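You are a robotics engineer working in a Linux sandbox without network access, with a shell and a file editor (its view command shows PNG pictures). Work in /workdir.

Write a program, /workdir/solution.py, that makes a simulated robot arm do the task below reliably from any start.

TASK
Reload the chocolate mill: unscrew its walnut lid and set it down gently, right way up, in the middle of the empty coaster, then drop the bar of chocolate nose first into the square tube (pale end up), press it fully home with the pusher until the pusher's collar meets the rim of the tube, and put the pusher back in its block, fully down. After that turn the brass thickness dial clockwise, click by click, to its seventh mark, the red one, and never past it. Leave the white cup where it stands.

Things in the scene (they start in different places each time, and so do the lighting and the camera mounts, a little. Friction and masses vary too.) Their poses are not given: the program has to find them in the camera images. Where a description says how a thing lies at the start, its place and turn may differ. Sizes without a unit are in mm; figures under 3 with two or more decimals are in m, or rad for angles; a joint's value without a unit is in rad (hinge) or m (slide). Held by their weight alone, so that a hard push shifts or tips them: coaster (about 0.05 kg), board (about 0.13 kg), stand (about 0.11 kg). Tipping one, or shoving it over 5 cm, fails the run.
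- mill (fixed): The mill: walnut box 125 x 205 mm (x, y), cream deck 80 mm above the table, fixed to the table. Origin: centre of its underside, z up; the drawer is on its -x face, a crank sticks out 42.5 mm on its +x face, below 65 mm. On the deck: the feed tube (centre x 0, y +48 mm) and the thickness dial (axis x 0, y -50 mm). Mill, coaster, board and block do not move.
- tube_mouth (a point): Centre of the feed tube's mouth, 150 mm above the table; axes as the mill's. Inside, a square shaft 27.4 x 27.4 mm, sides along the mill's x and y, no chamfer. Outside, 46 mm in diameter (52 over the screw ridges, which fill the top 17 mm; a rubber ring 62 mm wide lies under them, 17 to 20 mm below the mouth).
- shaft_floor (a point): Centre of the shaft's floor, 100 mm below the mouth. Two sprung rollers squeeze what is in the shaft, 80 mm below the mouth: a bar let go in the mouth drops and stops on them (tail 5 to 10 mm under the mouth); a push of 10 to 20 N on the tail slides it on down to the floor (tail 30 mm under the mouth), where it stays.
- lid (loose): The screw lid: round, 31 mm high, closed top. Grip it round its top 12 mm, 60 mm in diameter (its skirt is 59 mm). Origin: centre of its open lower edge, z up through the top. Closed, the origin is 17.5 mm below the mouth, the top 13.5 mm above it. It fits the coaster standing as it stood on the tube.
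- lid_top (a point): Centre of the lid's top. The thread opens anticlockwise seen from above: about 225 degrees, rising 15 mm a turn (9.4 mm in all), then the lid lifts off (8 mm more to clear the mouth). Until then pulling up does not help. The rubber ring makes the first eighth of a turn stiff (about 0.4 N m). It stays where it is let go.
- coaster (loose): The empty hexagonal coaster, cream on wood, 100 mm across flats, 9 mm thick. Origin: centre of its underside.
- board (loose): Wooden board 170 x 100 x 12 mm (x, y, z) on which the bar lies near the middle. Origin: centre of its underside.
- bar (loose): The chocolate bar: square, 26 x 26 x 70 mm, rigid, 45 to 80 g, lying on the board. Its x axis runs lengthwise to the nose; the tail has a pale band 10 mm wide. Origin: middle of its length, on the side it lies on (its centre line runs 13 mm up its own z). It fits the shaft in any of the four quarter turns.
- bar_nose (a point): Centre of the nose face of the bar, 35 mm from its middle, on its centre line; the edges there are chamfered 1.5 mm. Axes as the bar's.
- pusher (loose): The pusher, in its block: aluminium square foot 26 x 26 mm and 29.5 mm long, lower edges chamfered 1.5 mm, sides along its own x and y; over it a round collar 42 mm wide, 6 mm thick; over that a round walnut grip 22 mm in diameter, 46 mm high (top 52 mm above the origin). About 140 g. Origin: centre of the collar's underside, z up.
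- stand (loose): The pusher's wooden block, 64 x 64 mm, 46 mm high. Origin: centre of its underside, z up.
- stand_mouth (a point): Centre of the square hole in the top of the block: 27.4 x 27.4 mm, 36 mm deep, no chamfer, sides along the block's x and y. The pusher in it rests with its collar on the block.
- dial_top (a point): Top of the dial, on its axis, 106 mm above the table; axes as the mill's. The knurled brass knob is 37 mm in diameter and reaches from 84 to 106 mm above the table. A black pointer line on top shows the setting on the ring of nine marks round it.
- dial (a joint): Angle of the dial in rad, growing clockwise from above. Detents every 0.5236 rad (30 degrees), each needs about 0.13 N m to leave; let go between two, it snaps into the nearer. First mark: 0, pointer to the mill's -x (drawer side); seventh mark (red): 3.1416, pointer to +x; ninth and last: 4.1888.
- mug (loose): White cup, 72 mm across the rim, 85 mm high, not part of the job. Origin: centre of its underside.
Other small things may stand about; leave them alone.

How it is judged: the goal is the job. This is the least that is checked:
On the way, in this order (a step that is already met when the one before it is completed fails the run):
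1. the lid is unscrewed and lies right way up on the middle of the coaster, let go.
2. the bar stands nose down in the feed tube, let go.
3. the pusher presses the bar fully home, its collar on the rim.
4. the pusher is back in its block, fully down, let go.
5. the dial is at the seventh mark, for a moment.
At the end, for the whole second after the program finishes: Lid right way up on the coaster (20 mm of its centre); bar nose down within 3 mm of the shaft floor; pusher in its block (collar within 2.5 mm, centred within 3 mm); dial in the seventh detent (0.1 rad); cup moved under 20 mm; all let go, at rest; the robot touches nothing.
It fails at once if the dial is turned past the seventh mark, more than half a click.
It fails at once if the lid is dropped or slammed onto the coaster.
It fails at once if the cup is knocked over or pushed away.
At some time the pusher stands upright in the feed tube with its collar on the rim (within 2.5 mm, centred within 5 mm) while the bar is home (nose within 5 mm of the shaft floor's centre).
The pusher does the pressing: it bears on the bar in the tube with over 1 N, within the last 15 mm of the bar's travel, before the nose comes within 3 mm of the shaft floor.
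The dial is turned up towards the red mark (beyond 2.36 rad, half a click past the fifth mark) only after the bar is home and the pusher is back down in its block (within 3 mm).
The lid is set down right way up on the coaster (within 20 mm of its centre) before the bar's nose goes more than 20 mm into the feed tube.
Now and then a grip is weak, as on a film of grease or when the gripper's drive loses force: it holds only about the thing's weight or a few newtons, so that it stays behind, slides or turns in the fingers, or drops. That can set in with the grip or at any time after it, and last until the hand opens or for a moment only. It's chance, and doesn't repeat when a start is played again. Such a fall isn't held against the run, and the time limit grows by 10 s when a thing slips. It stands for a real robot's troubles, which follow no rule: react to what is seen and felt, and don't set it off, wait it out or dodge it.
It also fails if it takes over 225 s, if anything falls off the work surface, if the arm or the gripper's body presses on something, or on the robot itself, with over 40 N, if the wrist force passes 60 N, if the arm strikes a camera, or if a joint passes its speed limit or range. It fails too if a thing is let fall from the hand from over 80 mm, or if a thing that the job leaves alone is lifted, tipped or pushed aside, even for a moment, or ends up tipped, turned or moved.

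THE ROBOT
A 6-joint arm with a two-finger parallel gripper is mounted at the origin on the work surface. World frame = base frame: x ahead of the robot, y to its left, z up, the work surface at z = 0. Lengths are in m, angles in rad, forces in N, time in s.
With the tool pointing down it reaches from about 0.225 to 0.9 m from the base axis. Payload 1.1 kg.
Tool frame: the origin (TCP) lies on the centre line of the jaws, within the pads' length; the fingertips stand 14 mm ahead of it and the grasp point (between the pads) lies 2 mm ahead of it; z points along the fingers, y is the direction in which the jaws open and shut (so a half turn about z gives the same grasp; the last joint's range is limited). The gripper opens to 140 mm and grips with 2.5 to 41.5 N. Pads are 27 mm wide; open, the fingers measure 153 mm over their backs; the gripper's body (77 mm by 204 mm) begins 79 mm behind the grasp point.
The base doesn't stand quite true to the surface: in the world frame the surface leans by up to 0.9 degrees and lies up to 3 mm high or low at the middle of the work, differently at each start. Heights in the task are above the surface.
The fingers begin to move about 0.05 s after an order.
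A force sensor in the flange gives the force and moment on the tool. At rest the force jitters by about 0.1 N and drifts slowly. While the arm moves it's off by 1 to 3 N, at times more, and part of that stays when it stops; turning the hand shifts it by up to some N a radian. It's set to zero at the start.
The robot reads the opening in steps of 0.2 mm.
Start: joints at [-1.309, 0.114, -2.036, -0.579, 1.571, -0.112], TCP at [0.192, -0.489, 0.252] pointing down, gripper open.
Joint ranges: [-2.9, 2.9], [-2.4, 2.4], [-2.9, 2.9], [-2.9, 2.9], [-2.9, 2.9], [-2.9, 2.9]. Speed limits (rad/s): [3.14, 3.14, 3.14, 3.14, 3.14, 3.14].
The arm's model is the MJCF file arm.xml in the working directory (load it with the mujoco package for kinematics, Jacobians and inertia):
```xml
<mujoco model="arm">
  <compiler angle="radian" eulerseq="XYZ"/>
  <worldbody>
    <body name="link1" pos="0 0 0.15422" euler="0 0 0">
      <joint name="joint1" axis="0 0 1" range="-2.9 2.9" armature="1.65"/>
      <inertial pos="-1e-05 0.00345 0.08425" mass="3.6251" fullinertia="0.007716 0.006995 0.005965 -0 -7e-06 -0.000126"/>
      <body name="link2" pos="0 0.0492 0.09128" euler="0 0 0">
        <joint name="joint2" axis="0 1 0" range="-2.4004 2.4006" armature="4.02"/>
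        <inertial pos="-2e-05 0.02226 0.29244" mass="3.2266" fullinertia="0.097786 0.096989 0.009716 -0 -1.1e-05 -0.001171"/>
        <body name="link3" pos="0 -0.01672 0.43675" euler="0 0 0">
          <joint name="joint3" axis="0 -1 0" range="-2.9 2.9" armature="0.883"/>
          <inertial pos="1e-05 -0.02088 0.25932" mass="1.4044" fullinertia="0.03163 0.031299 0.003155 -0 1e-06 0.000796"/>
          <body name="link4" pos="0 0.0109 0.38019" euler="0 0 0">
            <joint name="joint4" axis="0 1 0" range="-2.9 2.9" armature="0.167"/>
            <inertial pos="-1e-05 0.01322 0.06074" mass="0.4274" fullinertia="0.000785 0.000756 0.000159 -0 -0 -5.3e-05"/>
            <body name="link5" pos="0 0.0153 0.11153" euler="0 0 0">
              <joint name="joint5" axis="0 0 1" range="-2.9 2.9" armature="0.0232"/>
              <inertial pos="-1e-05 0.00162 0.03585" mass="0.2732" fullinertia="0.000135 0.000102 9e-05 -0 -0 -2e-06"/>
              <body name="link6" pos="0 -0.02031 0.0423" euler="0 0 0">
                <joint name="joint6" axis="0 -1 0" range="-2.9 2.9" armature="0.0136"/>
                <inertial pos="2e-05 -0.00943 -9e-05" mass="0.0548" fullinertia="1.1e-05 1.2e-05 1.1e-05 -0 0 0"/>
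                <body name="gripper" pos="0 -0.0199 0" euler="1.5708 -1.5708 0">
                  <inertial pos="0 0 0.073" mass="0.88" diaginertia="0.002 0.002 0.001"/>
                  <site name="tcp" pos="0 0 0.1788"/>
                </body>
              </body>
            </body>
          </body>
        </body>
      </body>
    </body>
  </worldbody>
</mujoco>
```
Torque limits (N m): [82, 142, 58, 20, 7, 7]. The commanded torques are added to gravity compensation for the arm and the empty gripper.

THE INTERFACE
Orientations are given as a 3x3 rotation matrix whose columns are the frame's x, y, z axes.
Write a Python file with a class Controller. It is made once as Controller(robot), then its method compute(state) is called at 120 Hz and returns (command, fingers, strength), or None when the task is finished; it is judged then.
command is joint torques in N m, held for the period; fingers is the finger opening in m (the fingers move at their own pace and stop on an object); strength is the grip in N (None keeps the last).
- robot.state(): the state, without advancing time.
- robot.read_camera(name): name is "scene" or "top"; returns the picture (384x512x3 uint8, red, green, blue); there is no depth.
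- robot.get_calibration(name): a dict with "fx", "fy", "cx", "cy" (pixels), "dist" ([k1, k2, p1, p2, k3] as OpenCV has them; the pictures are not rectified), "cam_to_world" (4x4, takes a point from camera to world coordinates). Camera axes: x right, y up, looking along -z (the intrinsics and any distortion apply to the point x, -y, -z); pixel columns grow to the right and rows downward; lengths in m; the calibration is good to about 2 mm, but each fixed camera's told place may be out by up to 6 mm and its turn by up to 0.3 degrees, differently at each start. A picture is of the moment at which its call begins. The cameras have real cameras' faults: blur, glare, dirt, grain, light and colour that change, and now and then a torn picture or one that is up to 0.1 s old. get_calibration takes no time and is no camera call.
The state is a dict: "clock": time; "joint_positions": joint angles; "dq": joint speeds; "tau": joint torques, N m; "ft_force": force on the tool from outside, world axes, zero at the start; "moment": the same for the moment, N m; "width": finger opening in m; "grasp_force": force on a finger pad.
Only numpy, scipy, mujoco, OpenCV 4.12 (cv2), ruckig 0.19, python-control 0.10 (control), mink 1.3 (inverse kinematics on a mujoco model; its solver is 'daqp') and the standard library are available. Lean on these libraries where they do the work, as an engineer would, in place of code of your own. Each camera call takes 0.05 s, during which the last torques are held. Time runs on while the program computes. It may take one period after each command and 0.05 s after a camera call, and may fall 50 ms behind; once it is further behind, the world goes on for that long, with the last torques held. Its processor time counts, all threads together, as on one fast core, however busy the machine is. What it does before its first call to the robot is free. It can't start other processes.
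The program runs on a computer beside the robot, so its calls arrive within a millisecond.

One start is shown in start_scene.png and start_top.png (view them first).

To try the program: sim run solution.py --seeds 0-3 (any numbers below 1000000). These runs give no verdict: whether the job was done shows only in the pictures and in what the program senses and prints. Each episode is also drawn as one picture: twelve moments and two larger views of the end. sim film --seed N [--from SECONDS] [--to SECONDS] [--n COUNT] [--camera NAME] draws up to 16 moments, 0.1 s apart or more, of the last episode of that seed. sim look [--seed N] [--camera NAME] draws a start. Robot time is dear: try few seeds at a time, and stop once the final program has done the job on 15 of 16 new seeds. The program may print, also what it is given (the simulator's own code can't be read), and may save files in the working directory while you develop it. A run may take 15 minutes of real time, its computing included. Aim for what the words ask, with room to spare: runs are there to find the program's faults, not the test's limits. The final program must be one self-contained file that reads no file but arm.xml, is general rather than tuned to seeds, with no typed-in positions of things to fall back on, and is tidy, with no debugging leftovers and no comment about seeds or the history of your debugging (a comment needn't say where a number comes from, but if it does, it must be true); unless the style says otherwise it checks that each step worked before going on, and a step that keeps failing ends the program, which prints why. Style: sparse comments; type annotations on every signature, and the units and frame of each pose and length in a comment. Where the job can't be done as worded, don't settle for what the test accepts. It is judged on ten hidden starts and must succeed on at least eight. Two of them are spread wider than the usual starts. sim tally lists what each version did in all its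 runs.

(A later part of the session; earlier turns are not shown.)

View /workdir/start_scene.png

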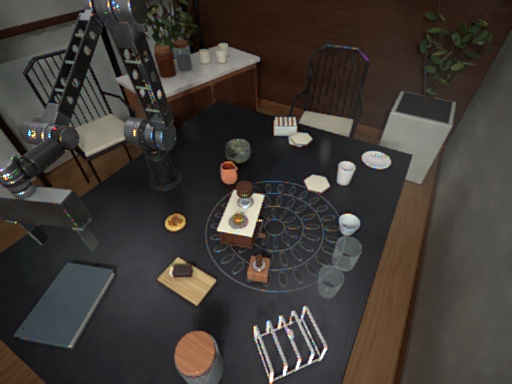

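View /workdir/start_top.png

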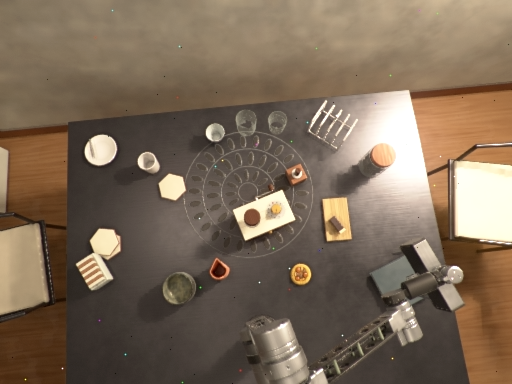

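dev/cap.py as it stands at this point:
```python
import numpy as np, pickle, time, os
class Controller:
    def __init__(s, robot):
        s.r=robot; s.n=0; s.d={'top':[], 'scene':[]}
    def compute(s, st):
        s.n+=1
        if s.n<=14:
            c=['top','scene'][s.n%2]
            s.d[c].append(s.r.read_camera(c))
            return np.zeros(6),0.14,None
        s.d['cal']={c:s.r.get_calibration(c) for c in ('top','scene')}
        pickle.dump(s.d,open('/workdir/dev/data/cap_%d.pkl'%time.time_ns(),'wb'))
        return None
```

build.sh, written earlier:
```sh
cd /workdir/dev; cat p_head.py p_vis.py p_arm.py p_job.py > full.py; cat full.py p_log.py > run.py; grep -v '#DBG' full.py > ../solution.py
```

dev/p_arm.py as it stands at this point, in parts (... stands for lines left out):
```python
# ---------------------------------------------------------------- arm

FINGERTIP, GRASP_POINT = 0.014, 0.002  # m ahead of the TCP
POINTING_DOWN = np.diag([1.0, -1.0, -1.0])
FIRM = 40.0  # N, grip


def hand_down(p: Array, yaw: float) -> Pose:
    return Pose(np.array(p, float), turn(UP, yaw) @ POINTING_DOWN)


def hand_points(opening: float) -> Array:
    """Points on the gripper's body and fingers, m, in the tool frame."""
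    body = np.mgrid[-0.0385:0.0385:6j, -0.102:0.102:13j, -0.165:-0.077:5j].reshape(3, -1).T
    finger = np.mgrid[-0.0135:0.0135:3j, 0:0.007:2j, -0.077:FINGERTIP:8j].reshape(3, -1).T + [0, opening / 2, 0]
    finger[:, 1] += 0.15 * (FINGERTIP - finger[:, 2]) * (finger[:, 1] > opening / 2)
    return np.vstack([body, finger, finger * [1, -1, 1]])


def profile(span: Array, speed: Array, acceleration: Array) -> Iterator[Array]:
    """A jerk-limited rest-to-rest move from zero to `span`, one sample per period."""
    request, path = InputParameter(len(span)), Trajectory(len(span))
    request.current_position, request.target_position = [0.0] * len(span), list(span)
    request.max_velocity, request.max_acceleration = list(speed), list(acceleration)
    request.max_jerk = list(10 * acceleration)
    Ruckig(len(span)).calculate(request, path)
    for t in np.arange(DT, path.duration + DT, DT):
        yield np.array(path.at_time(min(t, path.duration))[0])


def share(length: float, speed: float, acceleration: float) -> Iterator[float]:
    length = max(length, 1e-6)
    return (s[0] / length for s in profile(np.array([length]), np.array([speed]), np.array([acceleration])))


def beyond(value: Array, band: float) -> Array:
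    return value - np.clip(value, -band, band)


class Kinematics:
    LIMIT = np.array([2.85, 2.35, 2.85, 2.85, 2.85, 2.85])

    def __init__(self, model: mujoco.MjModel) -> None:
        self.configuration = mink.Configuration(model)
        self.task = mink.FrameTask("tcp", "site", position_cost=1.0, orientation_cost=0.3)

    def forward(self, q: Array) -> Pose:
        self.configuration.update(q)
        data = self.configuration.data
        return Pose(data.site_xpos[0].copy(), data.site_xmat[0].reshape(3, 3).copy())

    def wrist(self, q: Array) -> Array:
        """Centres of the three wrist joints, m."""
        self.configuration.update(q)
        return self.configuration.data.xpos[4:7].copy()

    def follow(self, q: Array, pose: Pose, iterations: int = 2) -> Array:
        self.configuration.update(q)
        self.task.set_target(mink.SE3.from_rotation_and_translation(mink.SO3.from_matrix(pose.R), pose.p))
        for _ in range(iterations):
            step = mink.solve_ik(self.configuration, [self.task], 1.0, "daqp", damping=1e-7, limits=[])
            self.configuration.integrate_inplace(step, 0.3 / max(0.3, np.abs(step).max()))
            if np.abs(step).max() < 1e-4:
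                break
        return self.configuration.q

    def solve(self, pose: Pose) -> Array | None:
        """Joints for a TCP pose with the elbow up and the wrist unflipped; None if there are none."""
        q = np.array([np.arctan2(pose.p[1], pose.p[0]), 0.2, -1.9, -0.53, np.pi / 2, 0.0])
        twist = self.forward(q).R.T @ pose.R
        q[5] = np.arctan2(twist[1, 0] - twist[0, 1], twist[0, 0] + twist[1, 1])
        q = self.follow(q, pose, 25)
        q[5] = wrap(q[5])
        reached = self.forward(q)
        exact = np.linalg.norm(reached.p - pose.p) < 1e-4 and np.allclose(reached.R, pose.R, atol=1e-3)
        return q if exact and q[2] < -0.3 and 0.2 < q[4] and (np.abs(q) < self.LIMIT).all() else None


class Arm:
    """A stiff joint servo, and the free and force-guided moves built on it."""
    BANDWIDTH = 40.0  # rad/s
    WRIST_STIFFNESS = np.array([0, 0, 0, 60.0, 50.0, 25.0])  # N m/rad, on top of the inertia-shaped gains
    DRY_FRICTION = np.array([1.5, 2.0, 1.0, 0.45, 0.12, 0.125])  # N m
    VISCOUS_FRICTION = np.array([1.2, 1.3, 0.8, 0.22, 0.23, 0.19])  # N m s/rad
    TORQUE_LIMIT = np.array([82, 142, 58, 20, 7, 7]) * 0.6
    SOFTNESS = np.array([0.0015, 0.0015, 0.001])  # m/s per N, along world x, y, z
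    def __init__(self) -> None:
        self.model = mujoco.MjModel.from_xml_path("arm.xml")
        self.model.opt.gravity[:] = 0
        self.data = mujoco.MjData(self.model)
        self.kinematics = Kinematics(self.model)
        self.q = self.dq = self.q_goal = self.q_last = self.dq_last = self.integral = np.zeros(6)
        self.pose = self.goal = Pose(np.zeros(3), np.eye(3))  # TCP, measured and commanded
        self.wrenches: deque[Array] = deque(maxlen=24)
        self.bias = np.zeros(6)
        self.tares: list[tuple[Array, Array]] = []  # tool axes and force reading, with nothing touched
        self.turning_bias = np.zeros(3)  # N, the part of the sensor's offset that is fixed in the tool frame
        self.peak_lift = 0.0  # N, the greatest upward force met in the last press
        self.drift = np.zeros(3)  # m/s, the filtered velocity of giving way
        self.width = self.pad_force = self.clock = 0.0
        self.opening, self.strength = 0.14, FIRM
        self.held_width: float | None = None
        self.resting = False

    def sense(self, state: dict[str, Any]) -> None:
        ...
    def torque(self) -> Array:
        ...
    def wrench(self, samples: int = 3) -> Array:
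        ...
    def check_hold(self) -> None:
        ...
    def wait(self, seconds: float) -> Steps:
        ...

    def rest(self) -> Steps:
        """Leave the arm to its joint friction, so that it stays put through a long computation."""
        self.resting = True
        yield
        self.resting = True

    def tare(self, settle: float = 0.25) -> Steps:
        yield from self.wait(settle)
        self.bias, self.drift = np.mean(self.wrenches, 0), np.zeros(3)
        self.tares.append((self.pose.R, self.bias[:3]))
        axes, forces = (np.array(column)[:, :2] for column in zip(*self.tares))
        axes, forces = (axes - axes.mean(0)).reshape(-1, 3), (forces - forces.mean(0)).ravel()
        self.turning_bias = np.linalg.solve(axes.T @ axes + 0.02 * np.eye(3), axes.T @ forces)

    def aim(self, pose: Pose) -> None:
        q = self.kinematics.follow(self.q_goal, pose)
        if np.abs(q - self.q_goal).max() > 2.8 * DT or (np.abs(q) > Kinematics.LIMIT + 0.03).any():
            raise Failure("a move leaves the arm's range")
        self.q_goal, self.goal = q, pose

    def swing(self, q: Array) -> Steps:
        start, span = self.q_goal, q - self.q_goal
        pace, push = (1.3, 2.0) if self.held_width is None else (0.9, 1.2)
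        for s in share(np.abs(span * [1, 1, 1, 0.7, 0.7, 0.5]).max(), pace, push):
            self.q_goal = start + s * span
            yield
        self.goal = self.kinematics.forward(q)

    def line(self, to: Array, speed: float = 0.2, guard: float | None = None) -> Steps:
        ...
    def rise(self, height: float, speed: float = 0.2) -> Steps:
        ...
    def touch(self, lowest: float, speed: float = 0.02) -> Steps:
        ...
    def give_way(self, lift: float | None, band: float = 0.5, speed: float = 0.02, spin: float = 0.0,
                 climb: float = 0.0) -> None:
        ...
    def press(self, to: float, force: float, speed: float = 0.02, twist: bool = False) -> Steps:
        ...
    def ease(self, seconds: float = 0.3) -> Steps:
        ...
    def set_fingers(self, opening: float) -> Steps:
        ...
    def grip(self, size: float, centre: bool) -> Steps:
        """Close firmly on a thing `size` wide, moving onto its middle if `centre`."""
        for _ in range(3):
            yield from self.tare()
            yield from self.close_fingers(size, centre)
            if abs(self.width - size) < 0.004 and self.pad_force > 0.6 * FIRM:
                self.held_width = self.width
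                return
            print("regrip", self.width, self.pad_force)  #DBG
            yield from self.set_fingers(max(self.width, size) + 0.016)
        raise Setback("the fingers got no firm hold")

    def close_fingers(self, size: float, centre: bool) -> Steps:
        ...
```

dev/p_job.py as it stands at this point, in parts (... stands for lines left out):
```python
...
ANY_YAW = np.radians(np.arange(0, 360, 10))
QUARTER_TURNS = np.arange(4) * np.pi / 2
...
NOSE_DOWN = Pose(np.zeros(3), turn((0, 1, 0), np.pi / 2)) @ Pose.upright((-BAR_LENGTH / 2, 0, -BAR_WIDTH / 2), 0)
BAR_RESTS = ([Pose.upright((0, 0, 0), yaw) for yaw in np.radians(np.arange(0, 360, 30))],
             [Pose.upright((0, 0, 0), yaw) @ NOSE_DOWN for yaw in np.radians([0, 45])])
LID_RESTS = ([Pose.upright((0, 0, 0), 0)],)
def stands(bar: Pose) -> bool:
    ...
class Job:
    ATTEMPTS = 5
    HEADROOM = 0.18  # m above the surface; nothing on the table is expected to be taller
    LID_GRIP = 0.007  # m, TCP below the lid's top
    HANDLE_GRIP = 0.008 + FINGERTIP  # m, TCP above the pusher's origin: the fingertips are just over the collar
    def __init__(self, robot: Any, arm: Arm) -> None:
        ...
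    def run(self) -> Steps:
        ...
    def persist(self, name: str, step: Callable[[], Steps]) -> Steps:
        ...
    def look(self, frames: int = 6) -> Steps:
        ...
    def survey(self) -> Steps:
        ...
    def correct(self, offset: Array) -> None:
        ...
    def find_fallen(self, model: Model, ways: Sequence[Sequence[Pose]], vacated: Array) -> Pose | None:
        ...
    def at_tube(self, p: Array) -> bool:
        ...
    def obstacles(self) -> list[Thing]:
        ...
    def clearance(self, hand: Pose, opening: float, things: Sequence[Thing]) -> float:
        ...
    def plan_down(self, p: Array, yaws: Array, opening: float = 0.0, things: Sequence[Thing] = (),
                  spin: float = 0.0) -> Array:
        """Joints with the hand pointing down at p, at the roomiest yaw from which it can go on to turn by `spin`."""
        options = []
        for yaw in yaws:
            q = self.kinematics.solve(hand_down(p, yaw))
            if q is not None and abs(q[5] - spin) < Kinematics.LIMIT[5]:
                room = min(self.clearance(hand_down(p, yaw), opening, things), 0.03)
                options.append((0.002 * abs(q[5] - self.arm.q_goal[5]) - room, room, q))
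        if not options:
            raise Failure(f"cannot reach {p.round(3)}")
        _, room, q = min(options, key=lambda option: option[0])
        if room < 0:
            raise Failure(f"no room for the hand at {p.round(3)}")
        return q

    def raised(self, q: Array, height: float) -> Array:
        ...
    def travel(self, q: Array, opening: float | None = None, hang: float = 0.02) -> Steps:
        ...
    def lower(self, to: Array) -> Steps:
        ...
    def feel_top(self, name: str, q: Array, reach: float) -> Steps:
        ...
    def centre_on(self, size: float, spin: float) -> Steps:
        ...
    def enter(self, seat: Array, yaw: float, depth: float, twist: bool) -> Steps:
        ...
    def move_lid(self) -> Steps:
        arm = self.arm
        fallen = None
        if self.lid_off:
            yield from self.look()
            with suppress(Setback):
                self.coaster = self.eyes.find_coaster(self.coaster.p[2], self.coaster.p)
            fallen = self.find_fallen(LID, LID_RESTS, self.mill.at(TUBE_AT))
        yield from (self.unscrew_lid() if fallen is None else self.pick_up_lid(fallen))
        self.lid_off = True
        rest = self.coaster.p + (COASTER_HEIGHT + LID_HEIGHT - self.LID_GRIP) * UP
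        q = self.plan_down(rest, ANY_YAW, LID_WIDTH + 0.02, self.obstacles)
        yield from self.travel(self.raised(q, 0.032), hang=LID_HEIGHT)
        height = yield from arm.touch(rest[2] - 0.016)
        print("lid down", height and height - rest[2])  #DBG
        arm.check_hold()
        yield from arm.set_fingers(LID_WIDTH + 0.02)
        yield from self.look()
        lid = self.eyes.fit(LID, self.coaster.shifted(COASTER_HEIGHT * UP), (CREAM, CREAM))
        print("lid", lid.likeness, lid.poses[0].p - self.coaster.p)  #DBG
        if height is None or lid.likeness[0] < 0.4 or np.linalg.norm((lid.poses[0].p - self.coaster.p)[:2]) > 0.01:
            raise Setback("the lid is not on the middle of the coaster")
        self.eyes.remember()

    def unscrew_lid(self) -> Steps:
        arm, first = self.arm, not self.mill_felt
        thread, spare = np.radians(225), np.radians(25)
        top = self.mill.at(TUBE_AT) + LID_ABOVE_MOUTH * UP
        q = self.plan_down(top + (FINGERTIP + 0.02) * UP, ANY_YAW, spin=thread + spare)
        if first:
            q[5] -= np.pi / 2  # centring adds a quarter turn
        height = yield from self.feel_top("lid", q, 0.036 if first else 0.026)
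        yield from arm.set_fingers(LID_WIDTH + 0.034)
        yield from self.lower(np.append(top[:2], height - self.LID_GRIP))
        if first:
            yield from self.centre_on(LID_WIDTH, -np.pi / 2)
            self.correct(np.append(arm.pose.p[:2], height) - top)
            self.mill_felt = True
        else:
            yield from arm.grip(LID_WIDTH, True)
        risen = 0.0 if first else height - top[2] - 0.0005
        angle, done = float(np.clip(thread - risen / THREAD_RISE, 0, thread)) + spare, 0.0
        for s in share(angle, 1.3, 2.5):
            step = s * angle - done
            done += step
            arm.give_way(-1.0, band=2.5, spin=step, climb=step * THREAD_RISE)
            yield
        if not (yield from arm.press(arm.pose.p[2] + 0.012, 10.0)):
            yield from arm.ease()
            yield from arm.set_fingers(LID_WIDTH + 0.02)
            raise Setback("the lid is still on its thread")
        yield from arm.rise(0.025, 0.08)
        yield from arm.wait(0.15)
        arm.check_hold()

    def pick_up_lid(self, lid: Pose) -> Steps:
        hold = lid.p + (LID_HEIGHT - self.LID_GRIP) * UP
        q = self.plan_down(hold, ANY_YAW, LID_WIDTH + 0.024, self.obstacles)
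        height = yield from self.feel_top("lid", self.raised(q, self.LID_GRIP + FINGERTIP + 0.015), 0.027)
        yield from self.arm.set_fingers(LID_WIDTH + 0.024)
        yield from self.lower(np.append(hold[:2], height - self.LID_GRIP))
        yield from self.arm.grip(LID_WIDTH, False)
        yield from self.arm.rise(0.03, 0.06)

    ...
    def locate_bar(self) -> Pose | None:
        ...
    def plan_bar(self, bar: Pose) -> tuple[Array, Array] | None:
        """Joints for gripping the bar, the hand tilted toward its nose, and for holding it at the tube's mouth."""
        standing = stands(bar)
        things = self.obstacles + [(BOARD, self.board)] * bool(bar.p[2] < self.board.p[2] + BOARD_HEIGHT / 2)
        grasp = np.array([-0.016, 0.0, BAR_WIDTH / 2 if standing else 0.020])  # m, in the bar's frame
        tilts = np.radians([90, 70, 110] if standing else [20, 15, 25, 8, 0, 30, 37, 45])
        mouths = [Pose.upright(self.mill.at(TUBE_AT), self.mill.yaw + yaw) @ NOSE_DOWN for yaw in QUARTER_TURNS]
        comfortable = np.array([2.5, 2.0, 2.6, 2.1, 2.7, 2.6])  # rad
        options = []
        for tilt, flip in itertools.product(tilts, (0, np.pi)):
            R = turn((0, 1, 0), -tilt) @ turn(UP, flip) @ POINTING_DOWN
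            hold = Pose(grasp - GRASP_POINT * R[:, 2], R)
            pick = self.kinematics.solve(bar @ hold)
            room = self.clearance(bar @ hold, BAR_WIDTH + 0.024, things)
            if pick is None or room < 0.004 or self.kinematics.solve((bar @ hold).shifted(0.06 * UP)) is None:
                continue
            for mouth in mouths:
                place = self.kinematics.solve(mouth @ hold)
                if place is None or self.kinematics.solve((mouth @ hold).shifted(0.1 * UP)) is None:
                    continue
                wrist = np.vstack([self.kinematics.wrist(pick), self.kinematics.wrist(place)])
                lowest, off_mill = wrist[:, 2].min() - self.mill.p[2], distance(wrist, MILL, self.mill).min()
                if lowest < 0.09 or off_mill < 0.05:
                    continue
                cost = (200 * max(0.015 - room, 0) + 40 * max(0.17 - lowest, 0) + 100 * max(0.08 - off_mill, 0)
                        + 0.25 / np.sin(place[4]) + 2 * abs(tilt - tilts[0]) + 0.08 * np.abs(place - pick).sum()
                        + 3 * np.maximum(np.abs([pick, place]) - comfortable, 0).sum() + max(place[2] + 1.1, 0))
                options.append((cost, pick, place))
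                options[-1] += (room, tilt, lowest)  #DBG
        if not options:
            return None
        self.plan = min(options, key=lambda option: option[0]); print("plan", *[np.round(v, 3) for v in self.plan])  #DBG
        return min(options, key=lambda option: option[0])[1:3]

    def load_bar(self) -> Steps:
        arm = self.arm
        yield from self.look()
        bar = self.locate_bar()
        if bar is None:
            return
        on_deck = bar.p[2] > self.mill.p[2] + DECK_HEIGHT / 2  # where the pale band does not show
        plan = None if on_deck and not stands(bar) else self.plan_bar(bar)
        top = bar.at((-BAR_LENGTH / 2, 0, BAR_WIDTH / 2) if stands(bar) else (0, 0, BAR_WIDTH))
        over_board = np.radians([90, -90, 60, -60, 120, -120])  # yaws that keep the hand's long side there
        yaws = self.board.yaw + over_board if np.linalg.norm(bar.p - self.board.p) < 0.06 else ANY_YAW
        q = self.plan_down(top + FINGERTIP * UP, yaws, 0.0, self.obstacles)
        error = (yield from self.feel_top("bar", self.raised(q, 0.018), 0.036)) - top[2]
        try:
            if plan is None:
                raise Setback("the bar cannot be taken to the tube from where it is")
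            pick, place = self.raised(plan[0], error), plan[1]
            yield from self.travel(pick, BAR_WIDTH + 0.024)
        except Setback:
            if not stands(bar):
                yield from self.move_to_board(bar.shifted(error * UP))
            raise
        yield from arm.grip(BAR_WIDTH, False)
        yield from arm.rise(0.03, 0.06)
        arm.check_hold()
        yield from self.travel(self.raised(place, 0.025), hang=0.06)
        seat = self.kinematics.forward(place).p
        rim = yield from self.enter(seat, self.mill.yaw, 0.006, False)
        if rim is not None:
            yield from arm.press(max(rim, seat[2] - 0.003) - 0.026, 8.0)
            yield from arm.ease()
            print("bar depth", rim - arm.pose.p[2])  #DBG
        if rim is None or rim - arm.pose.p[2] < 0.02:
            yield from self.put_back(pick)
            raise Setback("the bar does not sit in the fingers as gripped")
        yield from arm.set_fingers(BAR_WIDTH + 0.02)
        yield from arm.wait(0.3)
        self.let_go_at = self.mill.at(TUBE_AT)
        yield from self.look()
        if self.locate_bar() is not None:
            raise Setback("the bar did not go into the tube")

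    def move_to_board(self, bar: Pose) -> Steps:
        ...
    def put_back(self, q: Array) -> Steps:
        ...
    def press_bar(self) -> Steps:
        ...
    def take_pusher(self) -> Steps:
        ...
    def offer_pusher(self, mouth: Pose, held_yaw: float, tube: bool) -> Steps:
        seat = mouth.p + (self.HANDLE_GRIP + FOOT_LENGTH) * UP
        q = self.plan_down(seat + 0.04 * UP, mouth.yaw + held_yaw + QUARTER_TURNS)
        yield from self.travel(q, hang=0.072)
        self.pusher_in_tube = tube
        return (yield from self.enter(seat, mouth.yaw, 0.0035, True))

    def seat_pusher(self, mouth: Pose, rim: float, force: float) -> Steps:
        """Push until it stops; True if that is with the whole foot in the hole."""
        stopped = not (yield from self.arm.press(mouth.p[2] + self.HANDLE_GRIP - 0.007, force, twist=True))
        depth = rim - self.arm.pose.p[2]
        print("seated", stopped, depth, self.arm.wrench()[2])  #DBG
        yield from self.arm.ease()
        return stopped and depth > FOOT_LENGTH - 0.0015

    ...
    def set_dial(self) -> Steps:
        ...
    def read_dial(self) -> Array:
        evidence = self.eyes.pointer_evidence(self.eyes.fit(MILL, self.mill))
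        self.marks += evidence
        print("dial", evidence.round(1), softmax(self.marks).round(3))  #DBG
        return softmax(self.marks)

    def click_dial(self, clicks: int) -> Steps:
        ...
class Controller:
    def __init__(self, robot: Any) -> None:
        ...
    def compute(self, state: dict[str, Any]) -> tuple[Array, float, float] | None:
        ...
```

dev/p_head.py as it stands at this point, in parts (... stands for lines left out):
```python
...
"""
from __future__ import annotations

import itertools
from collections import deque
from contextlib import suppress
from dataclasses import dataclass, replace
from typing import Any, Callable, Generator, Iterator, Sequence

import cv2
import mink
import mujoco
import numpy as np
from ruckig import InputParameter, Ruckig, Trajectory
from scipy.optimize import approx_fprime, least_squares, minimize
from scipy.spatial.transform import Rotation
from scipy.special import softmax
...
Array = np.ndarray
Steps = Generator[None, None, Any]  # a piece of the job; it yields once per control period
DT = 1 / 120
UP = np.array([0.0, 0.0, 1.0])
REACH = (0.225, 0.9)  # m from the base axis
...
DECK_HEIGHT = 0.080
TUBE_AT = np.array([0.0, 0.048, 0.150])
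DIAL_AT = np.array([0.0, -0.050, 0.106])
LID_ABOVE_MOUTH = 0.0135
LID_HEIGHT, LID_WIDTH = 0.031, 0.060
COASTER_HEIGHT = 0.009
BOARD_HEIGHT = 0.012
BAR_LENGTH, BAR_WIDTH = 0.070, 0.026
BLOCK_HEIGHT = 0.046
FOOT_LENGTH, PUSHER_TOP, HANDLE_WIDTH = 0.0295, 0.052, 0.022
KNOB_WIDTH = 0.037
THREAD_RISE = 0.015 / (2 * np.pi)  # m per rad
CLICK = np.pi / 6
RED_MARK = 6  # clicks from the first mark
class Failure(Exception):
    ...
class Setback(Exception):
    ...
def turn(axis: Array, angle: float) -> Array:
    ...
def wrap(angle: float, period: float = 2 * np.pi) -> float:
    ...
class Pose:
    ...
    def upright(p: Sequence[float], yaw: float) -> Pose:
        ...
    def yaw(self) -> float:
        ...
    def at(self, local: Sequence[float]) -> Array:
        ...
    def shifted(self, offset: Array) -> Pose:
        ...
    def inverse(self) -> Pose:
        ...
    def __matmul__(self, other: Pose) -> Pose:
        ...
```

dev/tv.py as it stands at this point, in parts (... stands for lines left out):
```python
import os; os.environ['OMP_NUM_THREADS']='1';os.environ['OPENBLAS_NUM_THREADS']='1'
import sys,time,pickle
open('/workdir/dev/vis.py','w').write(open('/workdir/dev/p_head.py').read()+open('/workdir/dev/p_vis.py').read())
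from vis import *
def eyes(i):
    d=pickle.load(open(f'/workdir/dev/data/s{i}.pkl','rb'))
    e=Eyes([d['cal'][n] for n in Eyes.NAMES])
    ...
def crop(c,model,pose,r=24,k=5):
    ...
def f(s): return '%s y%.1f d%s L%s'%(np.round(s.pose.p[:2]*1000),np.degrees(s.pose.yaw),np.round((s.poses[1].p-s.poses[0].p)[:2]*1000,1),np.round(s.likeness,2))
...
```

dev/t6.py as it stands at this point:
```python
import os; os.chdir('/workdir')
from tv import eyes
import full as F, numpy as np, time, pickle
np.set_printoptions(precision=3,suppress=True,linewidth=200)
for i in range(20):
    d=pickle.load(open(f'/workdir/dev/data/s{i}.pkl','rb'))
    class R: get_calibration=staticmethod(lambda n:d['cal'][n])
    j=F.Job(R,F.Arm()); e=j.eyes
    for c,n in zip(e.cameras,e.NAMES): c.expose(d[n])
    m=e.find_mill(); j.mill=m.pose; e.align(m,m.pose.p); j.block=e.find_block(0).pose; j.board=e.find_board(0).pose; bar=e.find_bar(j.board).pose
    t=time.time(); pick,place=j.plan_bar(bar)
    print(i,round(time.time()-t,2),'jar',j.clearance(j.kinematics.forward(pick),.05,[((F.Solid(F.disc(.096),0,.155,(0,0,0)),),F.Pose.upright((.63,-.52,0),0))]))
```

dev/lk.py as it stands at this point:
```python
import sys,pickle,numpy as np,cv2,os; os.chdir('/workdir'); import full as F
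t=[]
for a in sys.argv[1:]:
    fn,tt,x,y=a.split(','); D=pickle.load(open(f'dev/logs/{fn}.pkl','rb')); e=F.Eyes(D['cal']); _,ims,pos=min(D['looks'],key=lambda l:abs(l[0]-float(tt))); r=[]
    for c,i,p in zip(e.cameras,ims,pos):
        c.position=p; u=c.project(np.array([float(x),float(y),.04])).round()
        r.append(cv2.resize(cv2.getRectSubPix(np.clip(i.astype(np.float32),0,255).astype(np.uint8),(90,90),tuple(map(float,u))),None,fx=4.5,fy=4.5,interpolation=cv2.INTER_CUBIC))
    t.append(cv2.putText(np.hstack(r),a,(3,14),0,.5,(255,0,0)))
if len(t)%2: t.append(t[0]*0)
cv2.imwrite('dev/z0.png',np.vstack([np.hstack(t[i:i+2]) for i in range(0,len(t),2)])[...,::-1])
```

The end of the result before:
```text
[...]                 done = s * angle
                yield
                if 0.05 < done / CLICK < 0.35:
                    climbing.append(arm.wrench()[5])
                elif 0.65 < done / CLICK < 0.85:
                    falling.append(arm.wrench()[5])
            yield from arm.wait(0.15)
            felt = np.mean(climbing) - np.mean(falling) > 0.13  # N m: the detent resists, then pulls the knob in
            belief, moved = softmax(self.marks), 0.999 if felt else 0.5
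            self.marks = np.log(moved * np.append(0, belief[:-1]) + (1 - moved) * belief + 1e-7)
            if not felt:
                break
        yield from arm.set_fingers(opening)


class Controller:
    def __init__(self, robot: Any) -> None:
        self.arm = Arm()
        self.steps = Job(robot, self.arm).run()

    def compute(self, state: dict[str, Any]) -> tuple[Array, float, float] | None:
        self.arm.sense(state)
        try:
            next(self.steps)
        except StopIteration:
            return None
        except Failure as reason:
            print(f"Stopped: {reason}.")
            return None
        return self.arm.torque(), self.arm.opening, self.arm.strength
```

```bash
cd /workdir/dev; python3 - <<'E'
s=open('p_arm.py').read()
a=s.index('def profile('); b=s.index('def beyond')
s=s[:a]+'''def share(length: float, speed: float, acceleration: float) -> Iterator[float]:
    """The share done, period by period, of a jerk-limited rest-to-rest move (m or rad)."""
    length = max(length, 1e-6)
    request, path = InputParameter(1), Trajectory(1)
    request.current_position, request.target_position = [0.0], [length]
    request.max_velocity, request.max_acceleration, request.max_jerk = [speed], [acceleration], [10 * acceleration]
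    Ruckig(1).calculate(request, path)
    for t in np.arange(DT, path.duration + DT, DT):
        yield path.at_time(min(t, path.duration))[0][0] / length


'''+s[b:]
s=s.replace('''            print("regrip", self.width, self.pad_force)  #DBG
''','''            print(f"Poor grip ({self.width * 1000:.0f} mm, {self.pad_force:.0f} N); opening the fingers.")
''')
s=s.replace("np.array([82, 142, 58, 20, 7, 7]) * 0.6","np.array([82, 142, 58, 20, 7, 7]) * 0.6  # N m")
s=s.replace("# TCP, measured and commanded","# TCP, measured and commanded, m, world frame")
s=s.replace('''        self.width = self.pad_force = self.clock = 0.0
        self.opening, self.strength = 0.14, FIRM
        self.held_width: float | None = None
''','''        self.width = self.pad_force = self.clock = 0.0  # m, N, s
        self.opening, self.strength = 0.14, FIRM  # as ordered, m and N
        self.held_width: float | None = None  # m, while something is gripped
''')
s=s.replace('''    def swing(self, q: Array) -> Steps:
''','''    def swing(self, q: Array) -> Steps:
        """Move straight in joint space, more gently when holding something."""
''').replace('''    def tare(self, settle: float = 0.25) -> Steps:
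''','''    def tare(self, settle: float = 0.25) -> Steps:
        """Zero the force sensor, and refit the part of its offset that turns with the hand."""
''').replace('''def hand_down(p: Array, yaw: float) -> Pose:
''','''def hand_down(p: Array, yaw: float) -> Pose:
    """The TCP at p (m, world frame), pointing down."""
''')
open('p_arm.py','w').write(s)
s=open('p_job.py').read()
s=s.replace("        if self.lid_off:\n","        if self.lid_off or self.felt_empty:\n")
s=s.replace('''        if height is None or lid.likeness[0] < 0.4 or np.linalg.norm((lid.poses[0].p - self.coaster.p)[:2]) > 0.01:
            raise Setback("the lid is not on the middle of the coaster")
''','''        off_middle = np.linalg.norm((lid.poses[0].p - self.coaster.p)[:2])  # m
        if height is None or lid.likeness[0] < 0.4 or off_middle > 0.01:
            raise Setback("the lid is not on the middle of the coaster")
        print(f"The lid is on the coaster, {off_middle * 1000:.0f} mm from its middle.")
''')
s=s.replace('''        yield from self.arm.ease()
        return stopped''','''        hole = "tube" if self.pusher_in_tube else "block"
        print(f"The pusher's foot is {depth * 1000:.1f} mm into the {hole} at {self.arm.wrench()[2]:.0f} N.")
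        yield from self.arm.ease()
        return stopped''')
s=s.replace('''        print("dial", evidence.round(1), softmax(self.marks).round(3))  #DBG
''','''        print(f"The dial looks to be on mark {evidence.argmax() + 1}; all told it is on {self.marks.argmax() + 1}.")
''')
s=s.replace('''        top = self.mill.at(TUBE_AT) + LID_ABOVE_MOUTH * UP
''','''        top = self.mill.at(TUBE_AT) + LID_ABOVE_MOUTH * UP  # the closed lid's top, m
''').replace("(COASTER_HEIGHT + LID_HEIGHT - self.LID_GRIP) * UP\n","(COASTER_HEIGHT + LID_HEIGHT - self.LID_GRIP) * UP  # TCP with the lid down, m\n").replace("(self.HANDLE_GRIP + FOOT_LENGTH) * UP\n","(self.HANDLE_GRIP + FOOT_LENGTH) * UP  # TCP with the foot at the rim, m\n").replace("        seat = self.kinematics.forward(place).p\n","        seat = self.kinematics.forward(place).p  # TCP with the nose at the rim, m\n").replace("GRASP_POINT * R[:, 2], R)\n","GRASP_POINT * R[:, 2], R)  # TCP in the bar's frame, m\n").replace("hold = lid.p + (LID_HEIGHT - self.LID_GRIP) * UP\n","hold = lid.p + (LID_HEIGHT - self.LID_GRIP) * UP  # TCP, m\n")
s=s.replace("        return min(options, key=lambda option: option[0])[1:3]","        return min(options, key=itemgetter(0))[1:3]").replace("_, room, q = min(options, key=lambda option: option[0])","_, room, q = min(options, key=itemgetter(0))")
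open('p_job.py','w').write(s)
s=open('p_head.py').read().replace("from typing","from operator import itemgetter\nfrom typing");open('p_head.py','w').write(s)
E
sh build.sh; cd ..; sim run dev/cap.py --seeds 100-123 | grep -c ran; i=20; for f in $(ls dev/data/cap_*); do mv $f dev/data/s$i.pkl; i=$((i+1)); done; cd dev; cat > t10.py <<'E'
import os; os.chdir('/workdir'); os.environ['OPENBLAS_NUM_THREADS']='1'
import full as F, numpy as np, pickle, cv2
from tv import crop
np.set_printoptions(precision=2,suppress=True,linewidth=200); rows=[]; buf=[]; F.print=lambda *a:buf.append(a)
for i in range(20,44):
    d=pickle.load(open(f'dev/data/s{i}.pkl','rb')); buf.clear()
    class R: get_calibration=staticmethod(lambda n:d['cal'][n])
    j=F.Job(R,F.Arm()); e=j.eyes
    for c,n in zip(e.cameras,e.NAMES): c.expose(d[n])
    try:
        m=e.find_mill(); j.mill=m.pose; e.align(m,m.pose.p); co=e.find_coaster(0); j.block=e.find_block(0); j.board=e.find_board(0); bar=e.find_bar(j.board)
    except F.Setback as s: print(i,'FAIL',s,buf); continue
    ev=np.sort(e.pointer_evidence(e.fit(F.MILL,j.mill))); p=j.plan_bar(bar)
    print(i,[b[2] for b in buf if b[0]=='best'],'vote %.2f'%[b[1] for b in buf if b[0]=='vote'][0],'coa',co.p[:2],round(e.fit(F.COASTER,co).likeness[0],2),'dial',ev[-2:],'jar %.3f'%j.clearance(j.kinematics.forward(p[0]),.05,[((F.Solid(F.disc(.096),0,.155,(0,0,0)),),F.Pose.upright((.63,-.52,0),0))]))
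    rows.append(cv2.resize(np.hstack([crop(e.cameras[0],F.CLOSED_MILL,j.mill,42),crop(e.cameras[0],F.COASTER,co,22),crop(e.cameras[0],F.FULL_BLOCK,j.block,16)]+[crop(c,F.BAR,bar,18) for c in e.cameras]),None,fx=.8,fy=.8,interpolation=cv2.INTER_AREA))
if len(rows)%2: rows.append(rows[0]*0)
cv2.imwrite('dev/z0.png',np.vstack([np.hstack(rows[k:k+2]) for k in range(0,len(rows),2)])[...,::-1])
E
python3 t10.py | sed 's/array//g'
```

View /workdir/dev/z0.png

```text
24
20 FAIL cannot see the board [('best', 'mill', ([0.91, 0.84]), ([0.52, 0.1 , 0.  ])), ('best', "pusher's block", ([0.71, 0.63]), ([ 0.52, -0.34,  0.  ])), ('best', 'board', ([0.26, 0.4 ]), ([ 0.46, -0.35,  0.  ]))]
21 [([0.92, 0.89]), ([0.63, 0.76]), ([0.68, 0.72]), ([0.65, 0.42])] vote 0.89 coa [0.46 0.16] 0.99 dial [ 0.15 22.06] jar 0.182
22 [([0.91, 0.85]), ([0.6 , 0.83]), ([0.74, 0.8 ]), ([0.61, 0.63])] vote -1.76 coa [0.5 0.3] 0.98 dial [1.44 5.09] jar 0.268
23 [([0.93, 0.91]), ([0.48, 0.86]), ([0.74, 0.8 ]), ([0.67, 0.88])] vote 1.34 coa [0.6  0.29] 0.98 dial [ 0.52 12.63] jar 0.191
24 [([0.92, 0.93]), ([0.73, 0.83]), ([0.71, 0.76]), ([0.75, 0.81])] vote 0.78 coa [0.58 0.33] 0.99 dial [ 0.39 13.26] jar 0.118
25 [([0.94, 0.83]), ([0.83, 0.72]), ([0.82, 0.73]), ([0.84, 0.81])] vote -0.83 coa [0.56 0.32] 0.98 dial [2.93 8.93] jar 0.202
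26 [([0.92, 0.91]), ([0.58, 0.81]), ([0.47, 0.73]), ([0.76, 0.84])] vote -0.54 coa [0.4  0.33] 0.98 dial [ 0.26 20.27] jar 0.125
27 [([0.91, 0.92]), ([0.56, 0.89]), ([0.68, 0.7 ]), ([0.42, 0.54])] vote -0.41 coa [0.53 0.22] 0.98 dial [ 0.17 20.93] jar 0.098
28 [([0.94, 0.91]), ([0.78, 0.84]), ([0.75, 0.68]), ([0.8 , 0.73])] vote -0.39 coa [0.62 0.22] 0.99 dial [ 1.52 15.09] jar 0.155
29 [([0.9 , 0.87]), ([0.75, 0.73]), ([0.74, 0.72]), ([0.6 , 0.61])] vote 0.43 coa [0.52 0.19] 0.96 dial [ 0.27 14.24] jar 0.064
30 [([0.93, 0.84]), ([0.73, 0.8 ]), ([0.69, 0.62]), ([0.7 , 0.65])] vote 0.47 coa [0.54 0.3 ] 0.97 dial [ 0.54 14.48] jar 0.090
31 [([0.93, 0.93]), ([0.6 , 0.81]), ([0.77, 0.81]), ([0.56, 0.62])] vote 1.52 coa [0.52 0.2 ] 0.98 dial [ 1.   13.64] jar 0.138
32 [([0.93, 0.92]), ([0.61, 0.82]), ([0.73, 0.79]), ([0.71, 0.8 ])] vote 0.94 coa [0.42 0.19] 0.97 dial [ 2.92 10.57] jar 0.136
33 [([0.94, 0.92]), ([0.79, 0.78]), ([0.76, 0.74]), ([0.52, 0.7 ])] vote -0.34 coa [0.35 0.39] 0.99 dial [ 0.65 13.39] jar 0.216
34 [([0.93, 0.86]), ([0.76, 0.7 ]), ([0.72, 0.7 ]), ([0.58, 0.64])] vote 1.84 coa [0.55 0.28] 0.98 dial [ 0.47 18.46] jar 0.181
35 [([0.95, 0.94]), ([0.66, 0.73]), ([0.75, 0.68]), ([0.61, 0.56])] vote 0.73 coa [0.4  0.22] 0.99 dial [ 0.94 13.92] jar 0.211
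36 [([0.93, 0.87]), ([0.66, 0.73]), ([0.73, 0.71]), ([0.74, 0.68])] vote -0.57 coa [0.58 0.32] 0.98 dial [ 1.66 14.57] jar 0.111
37 [([0.92, 0.9 ]), ([0.82, 0.69]), ([0.57, 0.7 ]), ([0.57, 0.33])] vote 0.59 coa [0.57 0.37] 0.95 dial [ 0.3  13.43] jar 0.087
38 FAIL cannot see the bar [('best', 'mill', ([0.89, 0.77]), ([0.64, 0.08, 0.  ])), ('best', "pusher's block", ([0.64, 0.64]), ([ 0.54, -0.13,  0.  ])), ('best', 'board', ([0.49, 0.62]), ([ 0.36, -0.36,  0.  ])), ('best', 'bar', ([0.33, 0.26]), ([ 0.4 , -0.35,  0.01]))]
39 [([0.9 , 0.88]), ([0.56, 0.85]), ([0.55, 0.78]), ([0.7 , 0.94])] vote -0.33 coa [0.44 0.31] 0.97 dial [0.87 7.34] jar 0.044
40 [([0.9, 0.9]), ([0.67, 0.7 ]), ([0.68, 0.68]), ([0.7 , 0.62])] vote 0.93 coa [0.54 0.35] 0.99 dial [ 0.85 10.52] jar 0.095
41 [([0.92, 0.92]), ([0.65, 0.89]), ([0.76, 0.76]), ([0.73, 0.64])] vote 0.87 coa [0.49 0.18] 0.97 dial [ 0.23 16.67] jar 0.076
42 [([0.92, 0.94]), ([0.71, 0.84]), ([0.61, 0.77]), ([0.7 , 0.88])] vote -0.69 coa [0.45 0.29] 0.99 dial [ 0.28 12.53] jar 0.010
43 [([0.9 , 0.92]), ([0.8, 0.7]), ([0.71, 0.69]), ([0.76, 0.78])] vote -0.45 coa [0.47 0.29] 0.99 dial [ 0.21 20.97] jar 0.257
```

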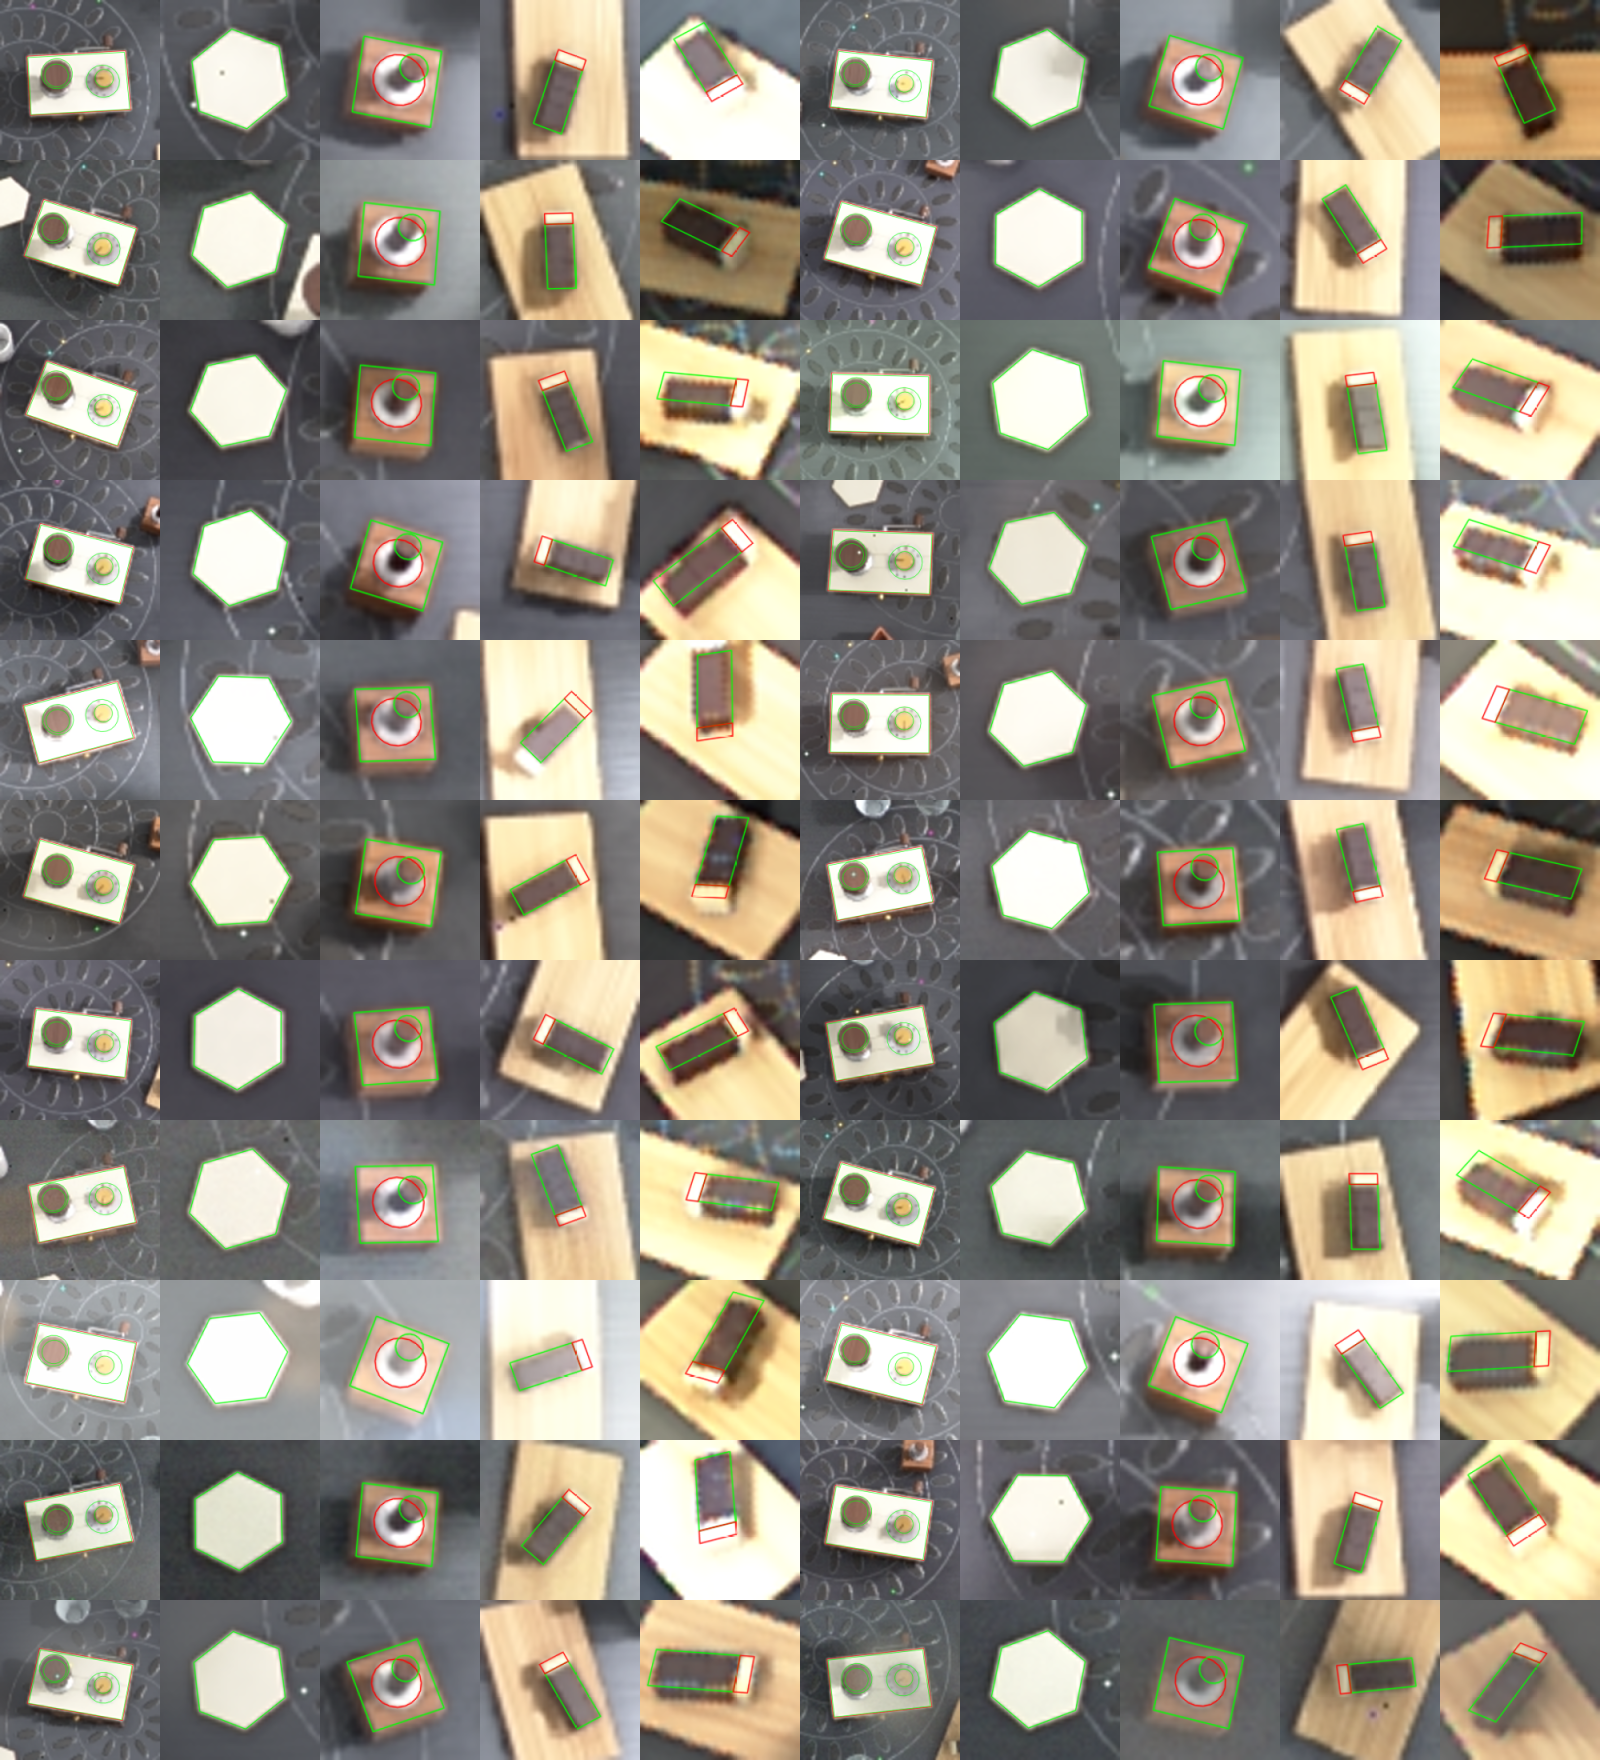

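```bash
cd /workdir/dev; cat > t11.py <<'E'
import os; os.chdir('/workdir')
import full as F, numpy as np, pickle, cv2
rows=[]
for i,p in ((20,(.45,-.33,0)),(38,(.37,-.35,0)),(29,None)):
    d=pickle.load(open(f'dev/data/s{i}.pkl','rb')); e=F.Eyes([d['cal'][n] for n in F.Eyes.NAMES])
    for c,n in zip(e.cameras,e.NAMES): c.expose(d[n])
    m=e.find_mill(); e.align(m,m.pose.p)
    if p is None: p=e.find_board(0).p
    print(i,[(g.p.round(3),round(g.yaw,2),round(e.glance(F.BOARD,g,(F.TABLE,F.TABLE)),2)) for g in e.candidates(F.BOARD[0],0,F.WARM,np.pi,3)])
    r=[]
    for c,n in zip(e.cameras,e.NAMES):
      for im in (c.image,min(d[n],key=np.mean)):
        u=c.project(np.array(p,float)).round(); r.append(cv2.resize(cv2.getRectSubPix(np.clip(im,0,255).astype(np.uint8),(80,80),tuple(map(float,u))),None,fx=5.5,fy=5.5,interpolation=cv2.INTER_CUBIC))
    rows.append(np.hstack(r))
cv2.imwrite('dev/z0.png',np.vstack(rows)[...,::-1])
E
python3 t11.py | grep -v ^best
```

View /workdir/dev/z0.png

```text
20 [(array([ 0.475, -0.342,  0.   ]), 0.06, 0.42), (array([0.316, 0.645, 0.   ]), 0.47, 0.6), (array([0.295, 0.597, 0.   ]), 2.06, 0.39)]
38 [(array([ 0.358, -0.363,  0.   ]), 0.24, 0.96), (array([ 0.523, -0.177,  0.   ]), 1.29, 0.38), (array([0.625, 0.066, 0.   ]), 1.35, 0.61)]
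29 [(array([ 0.466, -0.339,  0.   ]), 3.06, 1.35), (array([0.286, 0.702, 0.   ]), 1.76, 0.13), (array([ 0.427, -0.306,  0.   ]), 1.53, 0.5)]
```

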